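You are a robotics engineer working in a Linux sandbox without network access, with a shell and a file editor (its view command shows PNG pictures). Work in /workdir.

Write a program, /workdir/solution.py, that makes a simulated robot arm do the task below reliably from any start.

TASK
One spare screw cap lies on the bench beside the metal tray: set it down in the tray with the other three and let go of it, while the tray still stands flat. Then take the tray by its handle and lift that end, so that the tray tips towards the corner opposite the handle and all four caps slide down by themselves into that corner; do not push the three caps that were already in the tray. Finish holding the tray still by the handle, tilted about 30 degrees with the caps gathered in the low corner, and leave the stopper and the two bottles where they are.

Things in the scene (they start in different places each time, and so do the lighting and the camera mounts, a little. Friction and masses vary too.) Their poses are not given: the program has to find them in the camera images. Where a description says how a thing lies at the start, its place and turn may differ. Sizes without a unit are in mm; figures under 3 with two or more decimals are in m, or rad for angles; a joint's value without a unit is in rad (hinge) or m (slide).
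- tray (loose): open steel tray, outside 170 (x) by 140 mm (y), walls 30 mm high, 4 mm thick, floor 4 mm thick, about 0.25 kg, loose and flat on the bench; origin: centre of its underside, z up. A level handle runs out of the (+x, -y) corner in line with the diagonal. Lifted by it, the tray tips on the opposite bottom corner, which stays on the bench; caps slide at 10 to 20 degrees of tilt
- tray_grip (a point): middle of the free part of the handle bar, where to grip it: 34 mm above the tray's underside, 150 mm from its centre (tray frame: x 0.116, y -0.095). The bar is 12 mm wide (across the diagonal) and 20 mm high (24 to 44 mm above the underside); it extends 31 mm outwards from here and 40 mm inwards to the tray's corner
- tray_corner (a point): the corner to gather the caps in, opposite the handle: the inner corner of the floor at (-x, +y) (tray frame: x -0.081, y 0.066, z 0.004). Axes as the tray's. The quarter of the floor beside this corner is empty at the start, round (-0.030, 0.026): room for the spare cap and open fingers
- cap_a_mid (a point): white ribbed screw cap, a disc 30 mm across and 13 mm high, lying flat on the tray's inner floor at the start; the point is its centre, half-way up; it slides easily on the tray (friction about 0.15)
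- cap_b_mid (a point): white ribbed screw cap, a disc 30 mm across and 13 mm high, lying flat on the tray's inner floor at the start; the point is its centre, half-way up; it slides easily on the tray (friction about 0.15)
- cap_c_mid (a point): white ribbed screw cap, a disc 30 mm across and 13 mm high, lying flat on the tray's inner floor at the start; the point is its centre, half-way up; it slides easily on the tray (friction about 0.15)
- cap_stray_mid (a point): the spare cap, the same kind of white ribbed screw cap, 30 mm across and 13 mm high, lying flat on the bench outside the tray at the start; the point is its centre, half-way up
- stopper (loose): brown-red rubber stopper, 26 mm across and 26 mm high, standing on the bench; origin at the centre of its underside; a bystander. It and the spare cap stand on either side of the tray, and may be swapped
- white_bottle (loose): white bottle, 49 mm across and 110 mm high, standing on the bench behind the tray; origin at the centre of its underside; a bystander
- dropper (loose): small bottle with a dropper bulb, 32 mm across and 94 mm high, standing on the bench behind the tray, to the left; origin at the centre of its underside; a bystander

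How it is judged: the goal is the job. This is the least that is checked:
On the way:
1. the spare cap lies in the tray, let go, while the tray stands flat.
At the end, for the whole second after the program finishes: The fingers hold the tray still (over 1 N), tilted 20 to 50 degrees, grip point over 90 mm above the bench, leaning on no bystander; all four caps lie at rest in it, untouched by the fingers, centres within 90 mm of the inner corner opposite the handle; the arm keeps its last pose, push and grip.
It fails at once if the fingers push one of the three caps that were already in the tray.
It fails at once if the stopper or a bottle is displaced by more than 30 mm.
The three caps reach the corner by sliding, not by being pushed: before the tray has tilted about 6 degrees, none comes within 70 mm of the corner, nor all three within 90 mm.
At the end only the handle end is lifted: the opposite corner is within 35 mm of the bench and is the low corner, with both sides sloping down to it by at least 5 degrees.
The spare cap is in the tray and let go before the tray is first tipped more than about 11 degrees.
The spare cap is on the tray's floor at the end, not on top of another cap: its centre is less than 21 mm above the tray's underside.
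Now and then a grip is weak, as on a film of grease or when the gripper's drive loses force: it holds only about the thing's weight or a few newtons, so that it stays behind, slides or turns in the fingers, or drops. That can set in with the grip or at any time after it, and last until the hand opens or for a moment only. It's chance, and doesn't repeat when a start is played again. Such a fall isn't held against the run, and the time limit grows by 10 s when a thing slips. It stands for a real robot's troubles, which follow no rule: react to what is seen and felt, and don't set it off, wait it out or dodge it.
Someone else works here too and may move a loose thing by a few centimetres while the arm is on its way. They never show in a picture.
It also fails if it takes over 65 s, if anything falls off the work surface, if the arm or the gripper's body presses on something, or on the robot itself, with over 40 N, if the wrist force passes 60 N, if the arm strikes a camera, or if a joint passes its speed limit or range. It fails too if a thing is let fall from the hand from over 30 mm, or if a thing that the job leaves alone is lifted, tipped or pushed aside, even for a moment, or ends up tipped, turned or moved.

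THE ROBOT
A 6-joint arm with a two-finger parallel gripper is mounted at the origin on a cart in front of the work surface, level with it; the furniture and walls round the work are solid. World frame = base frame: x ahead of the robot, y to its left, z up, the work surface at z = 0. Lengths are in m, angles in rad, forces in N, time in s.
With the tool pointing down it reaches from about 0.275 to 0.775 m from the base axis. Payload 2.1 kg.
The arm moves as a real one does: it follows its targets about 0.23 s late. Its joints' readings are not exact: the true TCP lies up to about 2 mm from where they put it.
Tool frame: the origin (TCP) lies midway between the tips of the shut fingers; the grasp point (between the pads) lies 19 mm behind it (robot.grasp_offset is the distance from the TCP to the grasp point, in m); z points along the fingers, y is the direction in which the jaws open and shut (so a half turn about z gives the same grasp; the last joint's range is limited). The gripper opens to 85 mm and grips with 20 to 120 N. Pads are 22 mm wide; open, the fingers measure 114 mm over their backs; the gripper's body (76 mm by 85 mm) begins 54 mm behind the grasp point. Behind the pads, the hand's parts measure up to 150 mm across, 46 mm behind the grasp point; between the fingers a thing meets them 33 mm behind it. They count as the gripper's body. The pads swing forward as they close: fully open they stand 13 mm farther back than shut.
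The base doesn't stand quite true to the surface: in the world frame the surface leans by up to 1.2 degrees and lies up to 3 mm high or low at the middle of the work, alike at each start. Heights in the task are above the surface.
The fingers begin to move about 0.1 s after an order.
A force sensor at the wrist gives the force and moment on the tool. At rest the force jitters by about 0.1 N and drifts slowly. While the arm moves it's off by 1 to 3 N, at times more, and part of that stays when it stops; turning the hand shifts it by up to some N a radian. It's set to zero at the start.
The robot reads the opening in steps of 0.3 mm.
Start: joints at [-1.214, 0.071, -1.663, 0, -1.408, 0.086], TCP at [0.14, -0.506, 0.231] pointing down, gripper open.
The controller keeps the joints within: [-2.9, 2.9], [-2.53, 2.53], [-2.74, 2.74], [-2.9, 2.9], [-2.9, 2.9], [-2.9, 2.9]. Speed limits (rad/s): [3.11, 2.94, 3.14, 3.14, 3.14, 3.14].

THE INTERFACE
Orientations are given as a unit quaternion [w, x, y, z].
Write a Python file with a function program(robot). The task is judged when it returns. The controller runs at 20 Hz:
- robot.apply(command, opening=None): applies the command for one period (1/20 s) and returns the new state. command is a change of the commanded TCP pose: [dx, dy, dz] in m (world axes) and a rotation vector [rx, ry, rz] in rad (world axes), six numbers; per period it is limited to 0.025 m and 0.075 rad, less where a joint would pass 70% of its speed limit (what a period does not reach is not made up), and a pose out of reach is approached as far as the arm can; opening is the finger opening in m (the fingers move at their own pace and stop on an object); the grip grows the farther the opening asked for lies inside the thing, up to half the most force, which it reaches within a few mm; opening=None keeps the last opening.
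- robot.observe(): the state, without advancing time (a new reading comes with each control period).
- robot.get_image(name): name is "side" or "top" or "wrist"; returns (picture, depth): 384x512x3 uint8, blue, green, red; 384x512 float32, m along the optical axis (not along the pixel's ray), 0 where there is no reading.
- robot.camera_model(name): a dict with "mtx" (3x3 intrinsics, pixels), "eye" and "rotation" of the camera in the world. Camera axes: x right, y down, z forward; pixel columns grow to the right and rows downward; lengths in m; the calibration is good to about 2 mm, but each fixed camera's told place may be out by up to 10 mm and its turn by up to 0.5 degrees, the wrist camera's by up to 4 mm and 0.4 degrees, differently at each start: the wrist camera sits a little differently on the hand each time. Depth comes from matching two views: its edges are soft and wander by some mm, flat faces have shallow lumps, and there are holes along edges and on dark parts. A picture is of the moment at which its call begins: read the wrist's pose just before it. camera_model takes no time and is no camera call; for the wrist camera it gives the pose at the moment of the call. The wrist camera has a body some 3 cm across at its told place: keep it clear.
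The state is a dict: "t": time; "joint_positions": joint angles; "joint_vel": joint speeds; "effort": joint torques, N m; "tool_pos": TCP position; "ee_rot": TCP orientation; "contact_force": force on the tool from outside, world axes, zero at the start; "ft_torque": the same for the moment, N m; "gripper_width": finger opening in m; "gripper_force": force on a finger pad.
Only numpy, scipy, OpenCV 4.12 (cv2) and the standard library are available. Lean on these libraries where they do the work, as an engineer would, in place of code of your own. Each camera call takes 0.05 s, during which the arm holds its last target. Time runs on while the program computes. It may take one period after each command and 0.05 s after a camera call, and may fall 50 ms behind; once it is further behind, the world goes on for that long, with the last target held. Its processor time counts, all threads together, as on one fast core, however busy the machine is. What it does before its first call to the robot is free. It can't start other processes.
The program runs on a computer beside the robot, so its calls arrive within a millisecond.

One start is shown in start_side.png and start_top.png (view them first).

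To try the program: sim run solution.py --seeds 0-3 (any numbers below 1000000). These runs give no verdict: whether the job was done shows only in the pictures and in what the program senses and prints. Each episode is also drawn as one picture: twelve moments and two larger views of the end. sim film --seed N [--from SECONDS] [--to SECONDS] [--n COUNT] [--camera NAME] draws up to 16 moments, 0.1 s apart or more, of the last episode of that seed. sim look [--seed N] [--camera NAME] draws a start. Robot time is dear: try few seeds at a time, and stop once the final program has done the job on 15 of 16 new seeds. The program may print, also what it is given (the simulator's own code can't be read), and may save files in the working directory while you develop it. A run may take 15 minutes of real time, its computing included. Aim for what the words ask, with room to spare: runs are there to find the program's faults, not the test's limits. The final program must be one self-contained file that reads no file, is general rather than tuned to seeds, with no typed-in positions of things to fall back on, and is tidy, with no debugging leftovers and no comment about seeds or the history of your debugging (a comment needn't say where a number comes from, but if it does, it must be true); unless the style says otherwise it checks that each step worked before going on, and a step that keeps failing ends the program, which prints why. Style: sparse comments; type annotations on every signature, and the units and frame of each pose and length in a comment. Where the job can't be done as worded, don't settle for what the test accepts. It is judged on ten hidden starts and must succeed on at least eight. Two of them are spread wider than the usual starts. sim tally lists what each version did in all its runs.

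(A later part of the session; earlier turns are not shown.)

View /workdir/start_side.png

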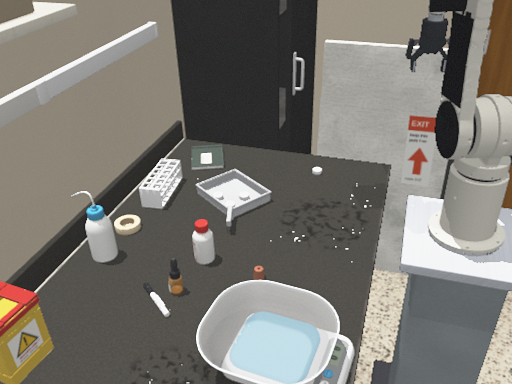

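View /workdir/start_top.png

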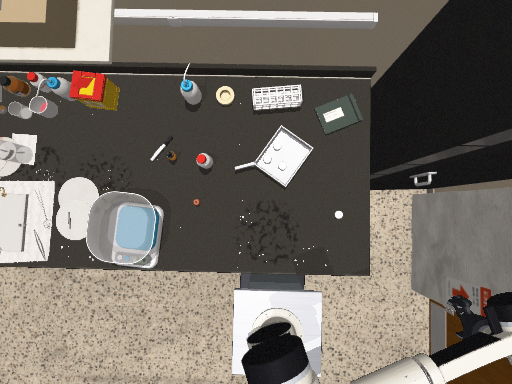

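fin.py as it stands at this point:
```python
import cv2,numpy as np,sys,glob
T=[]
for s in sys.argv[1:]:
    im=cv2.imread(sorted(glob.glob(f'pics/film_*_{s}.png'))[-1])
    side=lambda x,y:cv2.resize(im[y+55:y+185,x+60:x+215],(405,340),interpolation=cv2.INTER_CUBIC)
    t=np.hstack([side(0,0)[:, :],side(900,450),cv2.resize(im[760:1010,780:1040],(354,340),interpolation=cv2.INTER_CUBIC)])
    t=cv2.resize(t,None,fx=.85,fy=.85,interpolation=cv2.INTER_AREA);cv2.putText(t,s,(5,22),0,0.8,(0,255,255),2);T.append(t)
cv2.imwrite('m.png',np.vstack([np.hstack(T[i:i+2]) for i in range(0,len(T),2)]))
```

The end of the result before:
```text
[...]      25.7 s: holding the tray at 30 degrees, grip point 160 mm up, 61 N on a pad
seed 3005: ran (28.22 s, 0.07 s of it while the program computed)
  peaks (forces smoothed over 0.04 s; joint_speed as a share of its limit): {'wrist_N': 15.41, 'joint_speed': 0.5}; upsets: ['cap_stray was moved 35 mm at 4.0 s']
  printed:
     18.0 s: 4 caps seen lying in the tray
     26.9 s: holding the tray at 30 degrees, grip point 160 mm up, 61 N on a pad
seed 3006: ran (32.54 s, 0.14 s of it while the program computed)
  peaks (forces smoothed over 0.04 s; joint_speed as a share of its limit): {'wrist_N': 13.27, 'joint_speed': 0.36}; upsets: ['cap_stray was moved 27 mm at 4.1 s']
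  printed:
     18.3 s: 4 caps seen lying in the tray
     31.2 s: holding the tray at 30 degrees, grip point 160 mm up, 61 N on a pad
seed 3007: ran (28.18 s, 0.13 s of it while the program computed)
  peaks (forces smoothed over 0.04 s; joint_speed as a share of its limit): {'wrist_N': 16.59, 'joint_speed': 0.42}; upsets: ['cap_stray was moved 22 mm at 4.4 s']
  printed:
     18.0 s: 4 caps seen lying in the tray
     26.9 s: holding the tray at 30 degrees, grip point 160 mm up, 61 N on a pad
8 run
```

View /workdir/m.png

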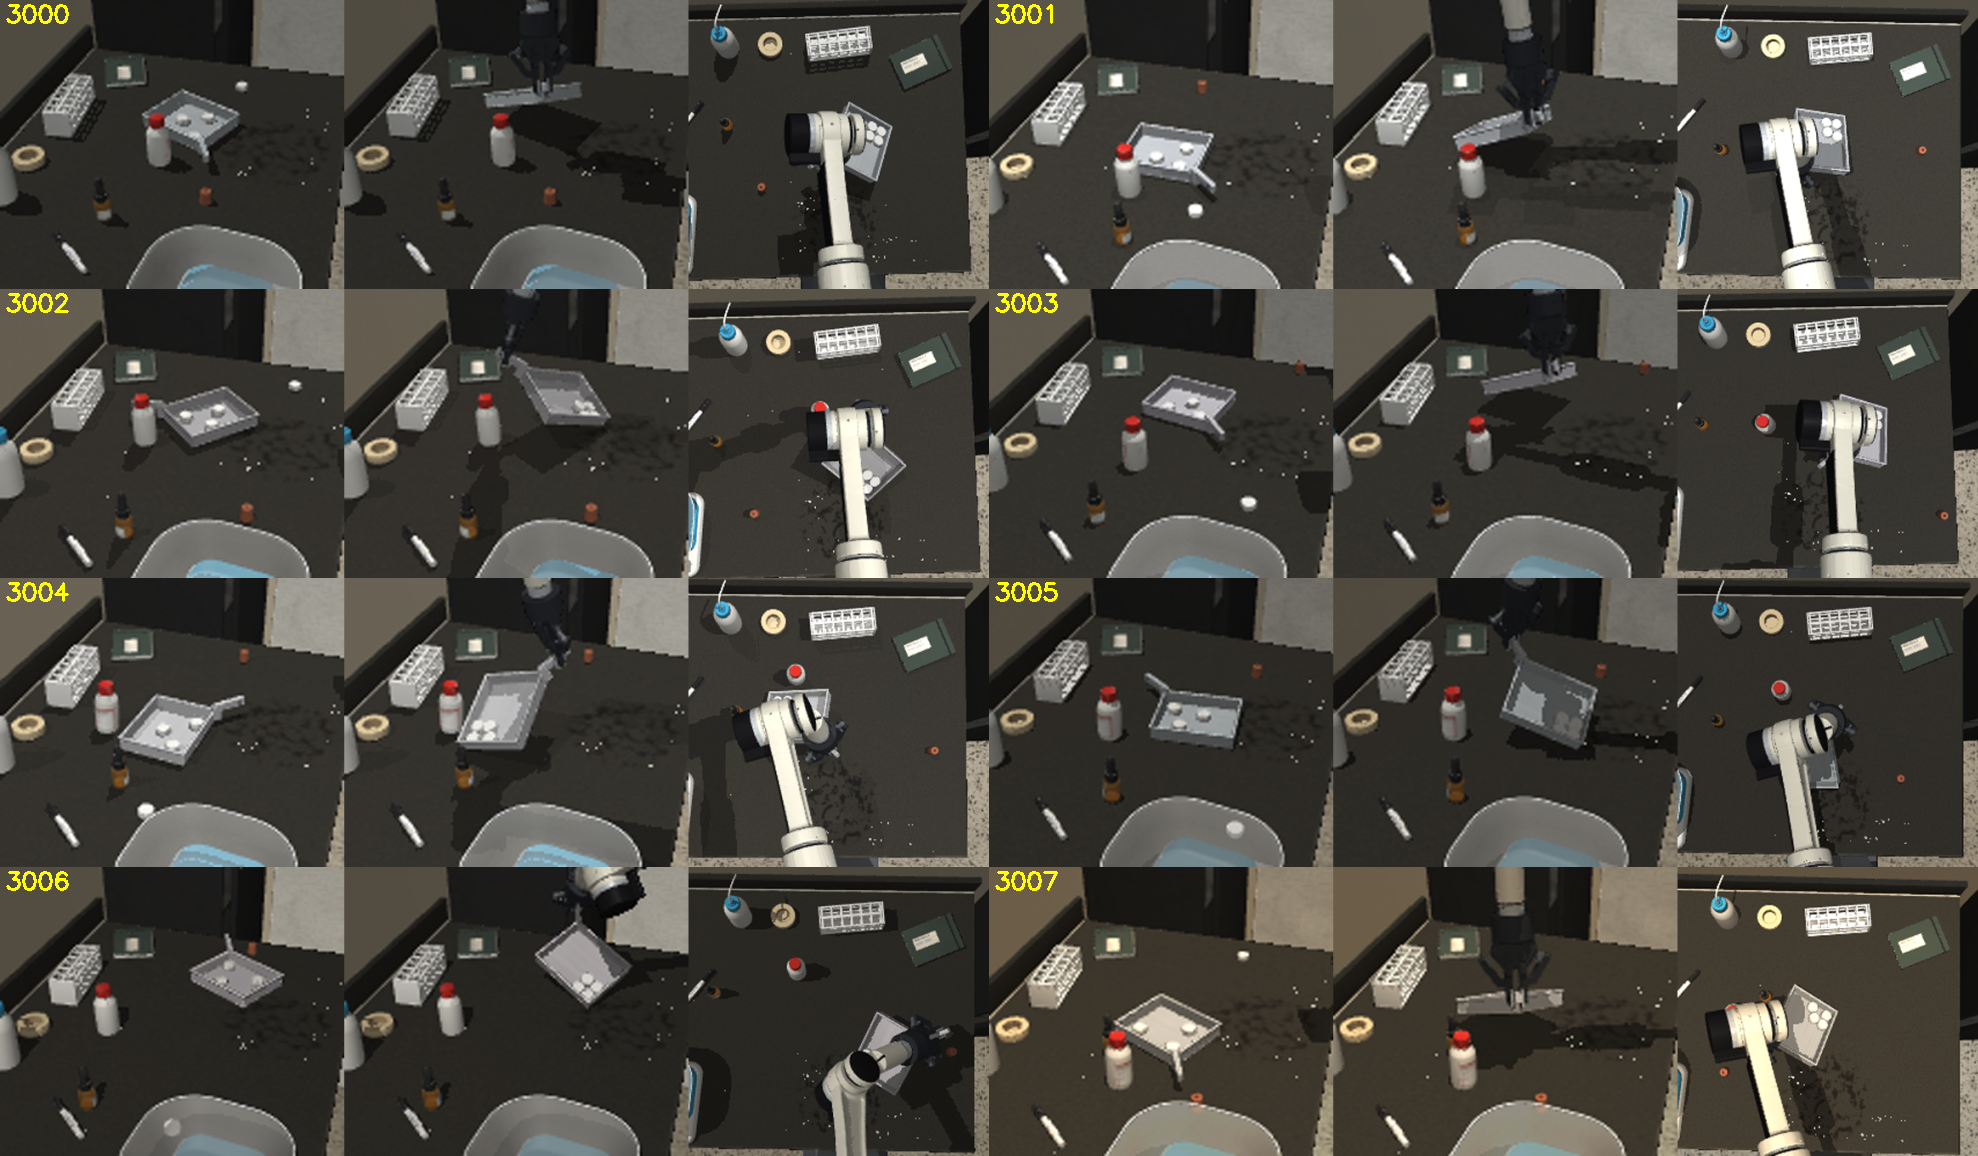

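```bash
cd /workdir; sim run solution.py --seeds 3008-3015 | grep -v drawn;  python3 fin.py $(seq 3008 3015)
```

View /workdir/m.png

```text
seed 3008: ran (26.74 s, 0.09 s of it while the program computed)
  peaks (forces smoothed over 0.04 s; joint_speed as a share of its limit): {'wrist_N': 16.79, 'joint_speed': 0.42}; upsets: ['cap_stray was moved 26 mm at 1.8 s']
  printed:
     16.5 s: 4 caps seen lying in the tray
     25.4 s: holding the tray at 30 degrees, grip point 160 mm up, 61 N on a pad
seed 3009: ran (26.7 s, 0.1 s of it while the program computed)
  peaks (forces smoothed over 0.04 s; joint_speed as a share of its limit): {'wrist_N': 14.11, 'joint_speed': 0.48}; upsets: ['cap_stray was moved 21 mm at 1.6 s']
  printed:
     16.5 s: 4 caps seen lying in the tray
     25.4 s: holding the tray at 30 degrees, grip point 160 mm up, 61 N on a pad
seed 3010: ran (31.32 s, 0.12 s of it while the program computed)
  peaks (forces smoothed over 0.04 s; joint_speed as a share of its limit): {'wrist_N': 16.0, 'joint_speed': 0.52}; upsets: ['cap_stray was moved 18 mm at 1.7 s']
  printed:
     21.1 s: 4 caps seen lying in the tray
     30.0 s: holding the tray at 30 degrees, grip point 160 mm up, 61 N on a pad
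seed 3011: ran (31.64 s, 0.09 s of it while the program computed)
  peaks (forces smoothed over 0.04 s; joint_speed as a share of its limit): {'wrist_N': 15.48, 'joint_speed': 0.38}; upsets: ['cap_stray was moved 27 mm at 3.6 s']
  printed:
     17.6 s: 4 caps seen lying in the tray
     21.4 s: the grip on the handle went weak
     30.3 s: holding the tray at 30 degrees, grip point 160 mm up, 61 N on a pad
seed 3012: ran (27.05 s, 0.1 s of it while the program computed)
  peaks (forces smoothed over 0.04 s; joint_speed as a share of its limit): {'wrist_N': 16.57, 'joint_speed': 0.49}
  printed:
     16.8 s: 4 caps seen lying in the tray
     25.8 s: holding the tray at 30 degrees, grip point 160 mm up, 61 N on a pad
seed 3013: ran (44.13 s, 0.08 s of it while the program computed)
  peaks (forces smoothed over 0.04 s; joint_speed as a share of its limit): {'wrist_N': 16.02, 'joint_speed': 0.53}
  printed:
      8.6 s: no firm grip on the spare cap
     15.4 s: no firm grip on the spare cap
     33.9 s: 4 caps seen lying in the tray
     42.8 s: holding the tray at 30 degrees, grip point 160 mm up, 61 N on a pad
seed 3014: ran (33.81 s, 0.21 s of it while the program computed)
  peaks (forces smoothed over 0.04 s; joint_speed as a share of its limit): {'wrist_N': 16.72, 'joint_speed': 0.31}; upsets: ['cap_stray was moved 22 mm at 2.0 s']
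  printed:
      9.3 s: no firm grip on the spare cap
     23.6 s: 4 caps seen lying in the tray
     32.5 s: holding the tray at 30 degrees, grip point 160 mm up, 61 N on a pad
seed 3015: ran (27.22 s, 0.22 s of it while the program computed)
  peaks (forces smoothed over 0.04 s; joint_speed as a share of its limit): {'wrist_N': 15.82, 'joint_speed': 0.38}; upsets: ['cap_stray was moved 17 mm at 1.4 s']
  printed:
     16.9 s: 4 caps seen lying in the tray
     25.9 s: holding the tray at 30 degrees, grip point 160 mm up, 61 N on a pad
8 run
```

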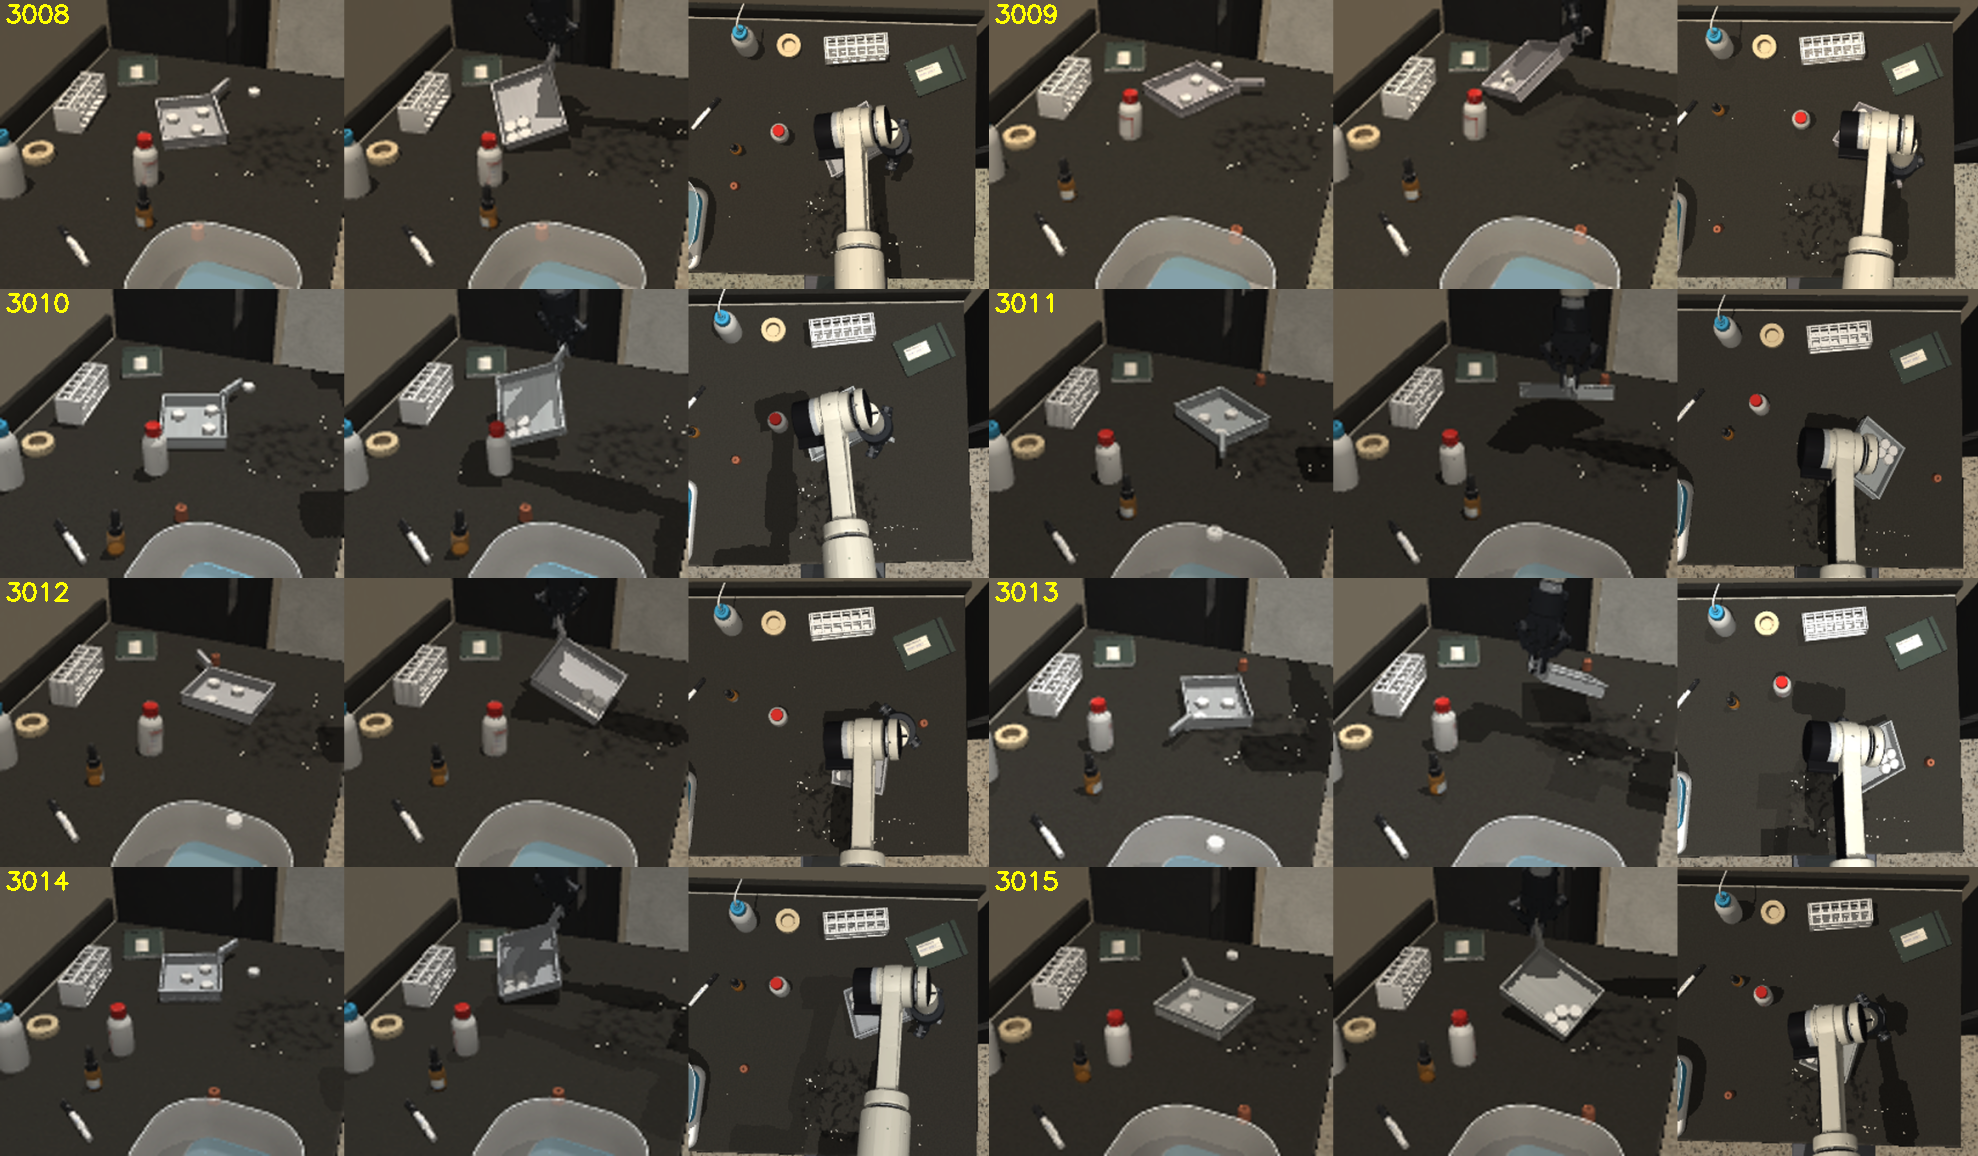

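```bash
cd /workdir; python3 - <<'E'
import ast
t=ast.parse(open('solution.py').read())
print([f.name for f in ast.walk(t) if isinstance(f,ast.FunctionDef) and (f.returns is None or any(a.annotation is None and a.arg!='self' for a in f.args.args))])
E
grep -niE "seed|open\(|debug" solution.py; mkdir -p dev; mv probe.py dev.py inj.py off.py o?.py v.py tr.py fitk.py ends.py rect.py fin.py m.png m1.png data dev/; rm -rf __pycache__; sim tally; ls
```

```text
[]
version 1, probe.py: 2 runs, on seeds 1-2; peak wrist force 0 N, highest fall 0 mm, largest shift of a thing to be left alone 0 mm
version 2, dev.py: 14 runs, on seeds 1-10; peak wrist force 25 N, highest fall 1 mm, largest shift of a thing to be left alone 1 mm
version 3, inj.py: 4 runs, on seeds 11-14; peak wrist force 17 N, highest fall 126 mm, largest shift of a thing to be left alone 0 mm
version 4, dev.py: 6 runs, on seeds 102,104,110,118,126,129; peak wrist force 18 N, highest fall 1 mm, largest shift of a thing to be left alone 0 mm
version 5, solution.py: 8 runs, on seeds 2000-2007; peak wrist force 20 N, highest fall 1 mm, largest shift of a thing to be left alone 2 mm
version 6, dev.py: 1 runs, on seeds 2007; peak wrist force 16 N, highest fall 0 mm, largest shift of a thing to be left alone 0 mm
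version 7, solution.py as it stands: 16 runs, on seeds 3000-3015; peak wrist force 20 N, highest fall 1 mm, largest shift of a thing to be left alone 6 mm
dev
pics
solution.py
start_side.png
start_top.png
```

```bash
cd /workdir; sim tally solution.py; cat > dev/diff.py <<'E'
import cv2,numpy as np,sys,glob
T=[]
for s in sys.argv[1:]:
    im=cv2.imread(sorted(glob.glob(f'pics/film_*_{s}.png'))[-1])
    a=im[0:225,0:300];b=im[450:675,900:1200]
    d=cv2.resize(np.clip(128+2*(b.astype(int)-a),0,255).astype('u1')[60:225,20:240],None,fx=2.25,fy=2.25,interpolation=cv2.INTER_CUBIC)
    cv2.putText(d,s,(5,22),0,0.8,(0,255,255),2);T.append(d)
cv2.imwrite('dev/m.png',np.vstack([np.hstack(T[i:i+4]) for i in range(0,len(T),4)]))
E
python3 dev/diff.py $(seq 3000 3015)
```

View /workdir/dev/m.png

```text
version 1, probe.py: 2 runs, on seeds 1-2; peak wrist force 0 N, highest fall 0 mm, largest shift of a thing to be left alone 0 mm
version 2, dev.py: 14 runs, on seeds 1-10; peak wrist force 25 N, highest fall 1 mm, largest shift of a thing to be left alone 1 mm
version 3, inj.py: 4 runs, on seeds 11-14; peak wrist force 17 N, highest fall 126 mm, largest shift of a thing to be left alone 0 mm
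version 4, dev.py: 6 runs, on seeds 102,104,110,118,126,129; peak wrist force 18 N, highest fall 1 mm, largest shift of a thing to be left alone 0 mm
version 5, solution.py: 8 runs, on seeds 2000-2007; peak wrist force 20 N, highest fall 1 mm, largest shift of a thing to be left alone 2 mm
version 6, dev.py: 1 runs, on seeds 2007; peak wrist force 16 N, highest fall 0 mm, largest shift of a thing to be left alone 0 mm
version 7, solution.py as it stands: 16 runs, on seeds 3000-3015; peak wrist force 20 N, highest fall 1 mm, largest shift of a thing to be left alone 6 mm
```

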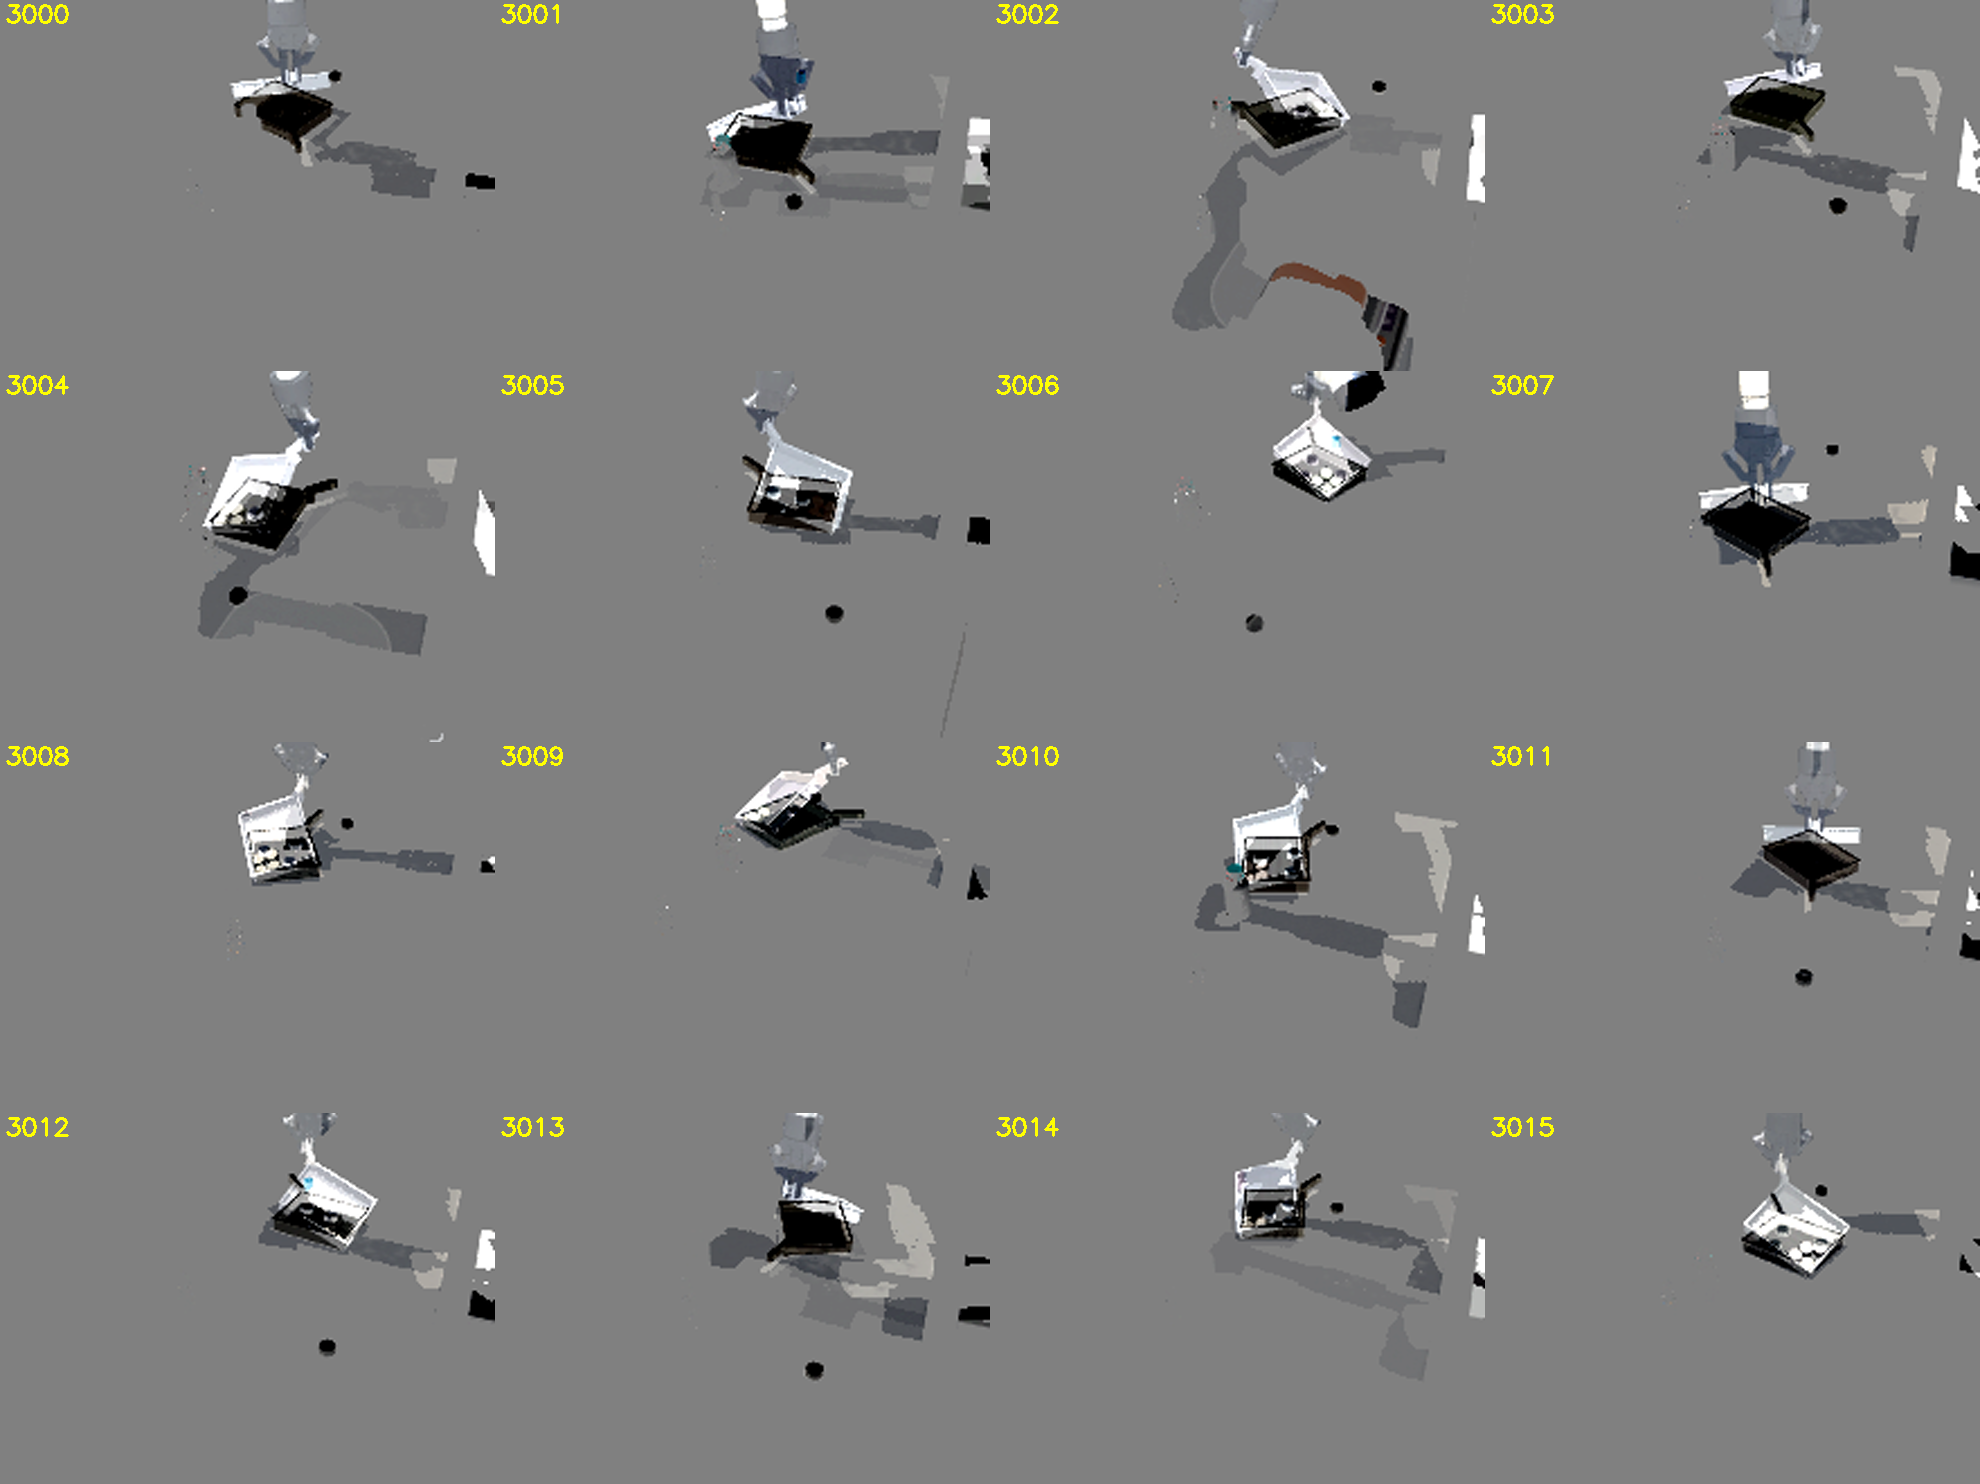

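```bash
cd /workdir; cat > dev/stop.py <<'E'
import cv2,numpy as np,sys,glob,subprocess
def blobs(im):
    h=cv2.cvtColor(im,cv2.COLOR_BGR2HSV);m=((h[...,0]<20)&(h[...,1]>110)&(h[...,2]>70)).astype('u1');m[:100]=0;m[320:]=0;m[:,:170]=0;m[:,440:]=0
    n,l,st,c=cv2.connectedComponentsWithStats(m);return [(c[i].round(1).tolist(),int(st[i,4])) for i in range(1,n) if st[i,4]>12]
T=[]
for s in sys.argv[1:]:
    p=subprocess.run(['sim','film','--seed',s,'--from','0','--to','0.1','--n','1','--camera','top'],capture_output=True,text=True).stdout.split()[-1]
    a=cv2.imread(p);b=cv2.imread(sorted(glob.glob(f'pics/film_*_{s}.png'))[-1])[675:,600:]
    if s==sys.argv[1]: print(a.shape,b.shape)
    print(s,p)
E
python3 dev/stop.py 3012; sim film --seed 3012 --from 17.5 --to 22 --n 12 --camera wrist;  sim film --seed 3006 --from 20 --to 27 --n 12 --camera wrist
```

```text
(450, 1200, 3) (450, 600, 3)
3012 /workdir/pics/part_2_3012.png
picture: /workdir/pics/part_3_3012.png
picture: /workdir/pics/part_4_3006.png
```

View /workdir/pics/part_3_3012.png

View /workdir/pics/part_4_3006.png

```bash
cd /workdir; cat > dev/stop.py <<'E'
import cv2,numpy as np,sys,glob,subprocess
def blobs(im):
    h=cv2.cvtColor(im,cv2.COLOR_BGR2HSV);m=((h[...,0]<20)&(h[...,1]>110)&(h[...,2]>60)).astype('u1');m[:120]=0;m[310:]=0;m[:,:170]=0;m[:,440:]=0
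    n,l,st,c=cv2.connectedComponentsWithStats(m);return [(*c[i].round(1).tolist(),int(st[i,4])) for i in range(1,n) if st[i,4]>12]
for s in sys.argv[1:]:
    p=subprocess.run(['sim','film','--seed',s,'--from','0','--to','0.1','--n','1','--camera','top'],capture_output=True,text=True).stdout.split()[-1]
    a=cv2.imread(p)[:,:600];b=cv2.imread(sorted(glob.glob(f'pics/film_*_{s}.png'))[-1])[675:,600:]
    print(s,blobs(a),'\n    ',blobs(b))
E
python3 dev/stop.py $(seq 3000 3015)
```

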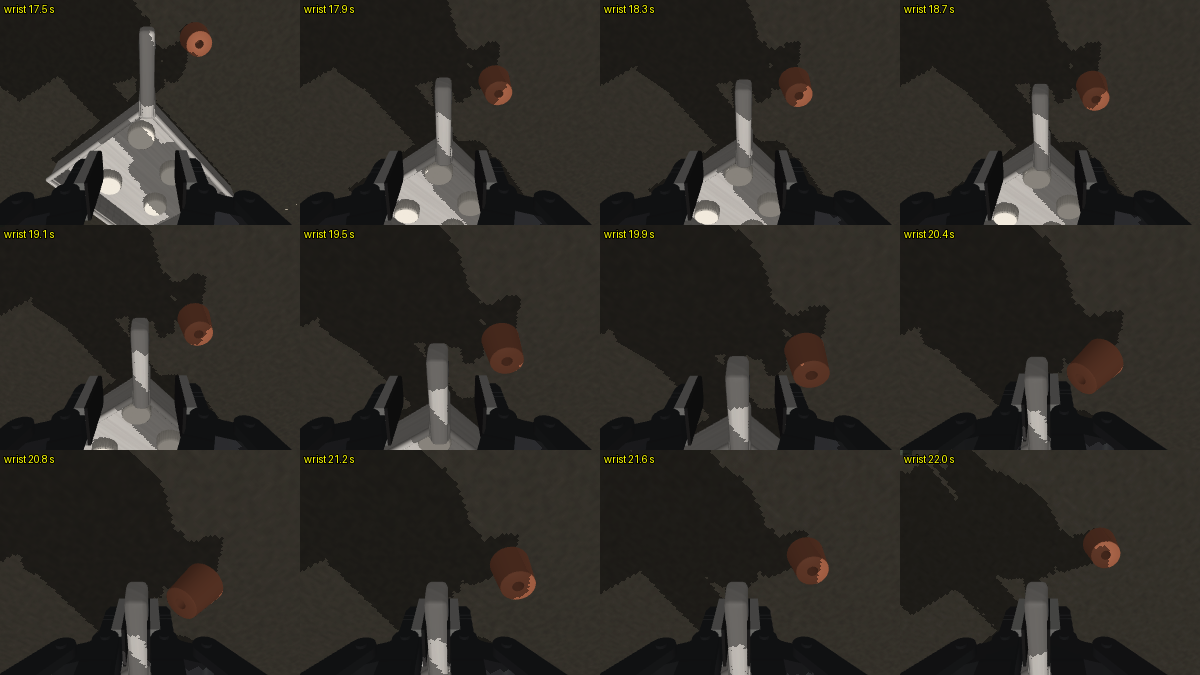

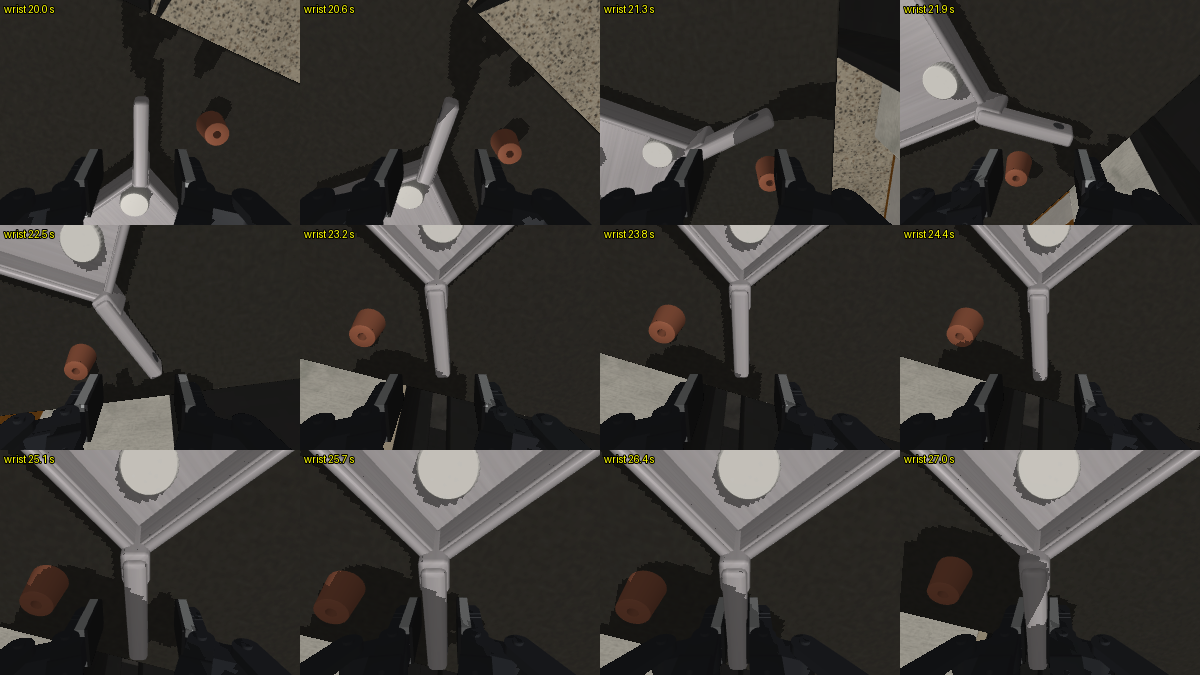

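```text
3000 [(214.2, 193.2, 45), (274.0, 201.8, 84), (243.0, 246.0, 42)] 
     [(214.2, 193.2, 45), (243.0, 246.0, 42)]
3001 [(256.6, 198.4, 84), (218.5, 214.6, 44), (390.2, 214.8, 52)] 
     [(218.6, 214.6, 43), (390.2, 214.8, 52)]
3002 [(293.1, 187.8, 87), (205.0, 217.1, 48), (236.8, 278.6, 55)] 
     [(293.3, 186.8, 70), (204.8, 217.1, 46), (236.8, 278.6, 55)]
3003 [(253.1, 199.2, 91), (202.5, 202.9, 47), (409.2, 280.5, 55)] 
     [(253.0, 199.2, 88), (202.4, 202.9, 48), (409.2, 280.5, 55)]
3004 [(271.8, 165.4, 86), (223.2, 200.5, 42), (390.9, 233.9, 57)] 
     [(271.8, 165.4, 84), (223.8, 197.7, 19), (390.9, 233.9, 57)]
3005 [(267.4, 179.6, 83), (215.7, 208.1, 37), (371.7, 257.6, 49)] 
     [(267.4, 179.6, 83), (215.7, 208.1, 37), (371.7, 257.6, 49)]
3006 [(271.6, 168.7, 93), (203.2, 193.4, 38), (406.7, 244.3, 62)] 
     [(271.6, 168.5, 93), (203.2, 193.4, 38), (407.9, 244.2, 32)]
3007 [(257.8, 123.8, 20), (256.6, 198.2, 40), (226.6, 209.6, 90), (220.2, 262.1, 57)] 
     [(257.8, 123.8, 20), (256.7, 198.1, 41), (226.0, 205.9, 17), (220.2, 262.1, 57)]
3008 [(257.4, 197.6, 85), (222.0, 214.8, 38), (219.4, 245.4, 47)] 
     [(257.4, 197.6, 85), (222.0, 214.8, 38), (219.4, 245.4, 47)]
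3009 [(252.9, 121.1, 15), (216.2, 181.0, 50), (286.0, 186.2, 85), (214.7, 282.3, 57)] 
     [(252.9, 121.1, 15), (216.2, 181.0, 50), (285.8, 186.5, 81), (214.7, 282.3, 57)]
3010 [(254.7, 197.0, 90), (185.7, 209.0, 48), (221.0, 232.5, 57)] 
     [(254.6, 196.9, 87), (185.7, 209.0, 48), (221.0, 232.5, 57)]
3011 [(247.4, 180.9, 93), (224.6, 211.9, 42), (403.5, 248.7, 51)] 
     [(247.4, 180.9, 93), (224.6, 211.6, 44), (403.5, 248.7, 51)]
3012 [(218.6, 187.4, 40), (255.9, 203.0, 88), (380.2, 210.2, 54)] 
     [(218.6, 187.4, 40), (255.9, 203.0, 88), (382.1, 210.4, 54)]
3013 [(269.6, 174.7, 87), (229.7, 193.9, 43), (397.3, 244.4, 53)] 
     [(269.6, 174.7, 87), (229.7, 193.9, 43), (397.3, 244.4, 53)]
3014 [(255.6, 185.4, 88), (223.1, 188.6, 44), (227.9, 259.1, 50)] 
     [(255.6, 185.4, 88), (223.0, 188.6, 45), (227.9, 259.1, 50)]
3015 [(232.6, 184.1, 37), (252.1, 192.8, 88), (223.3, 282.0, 39)] 
     [(232.6, 184.1, 37), (252.1, 192.8, 88), (223.3, 282.0, 39)]
```

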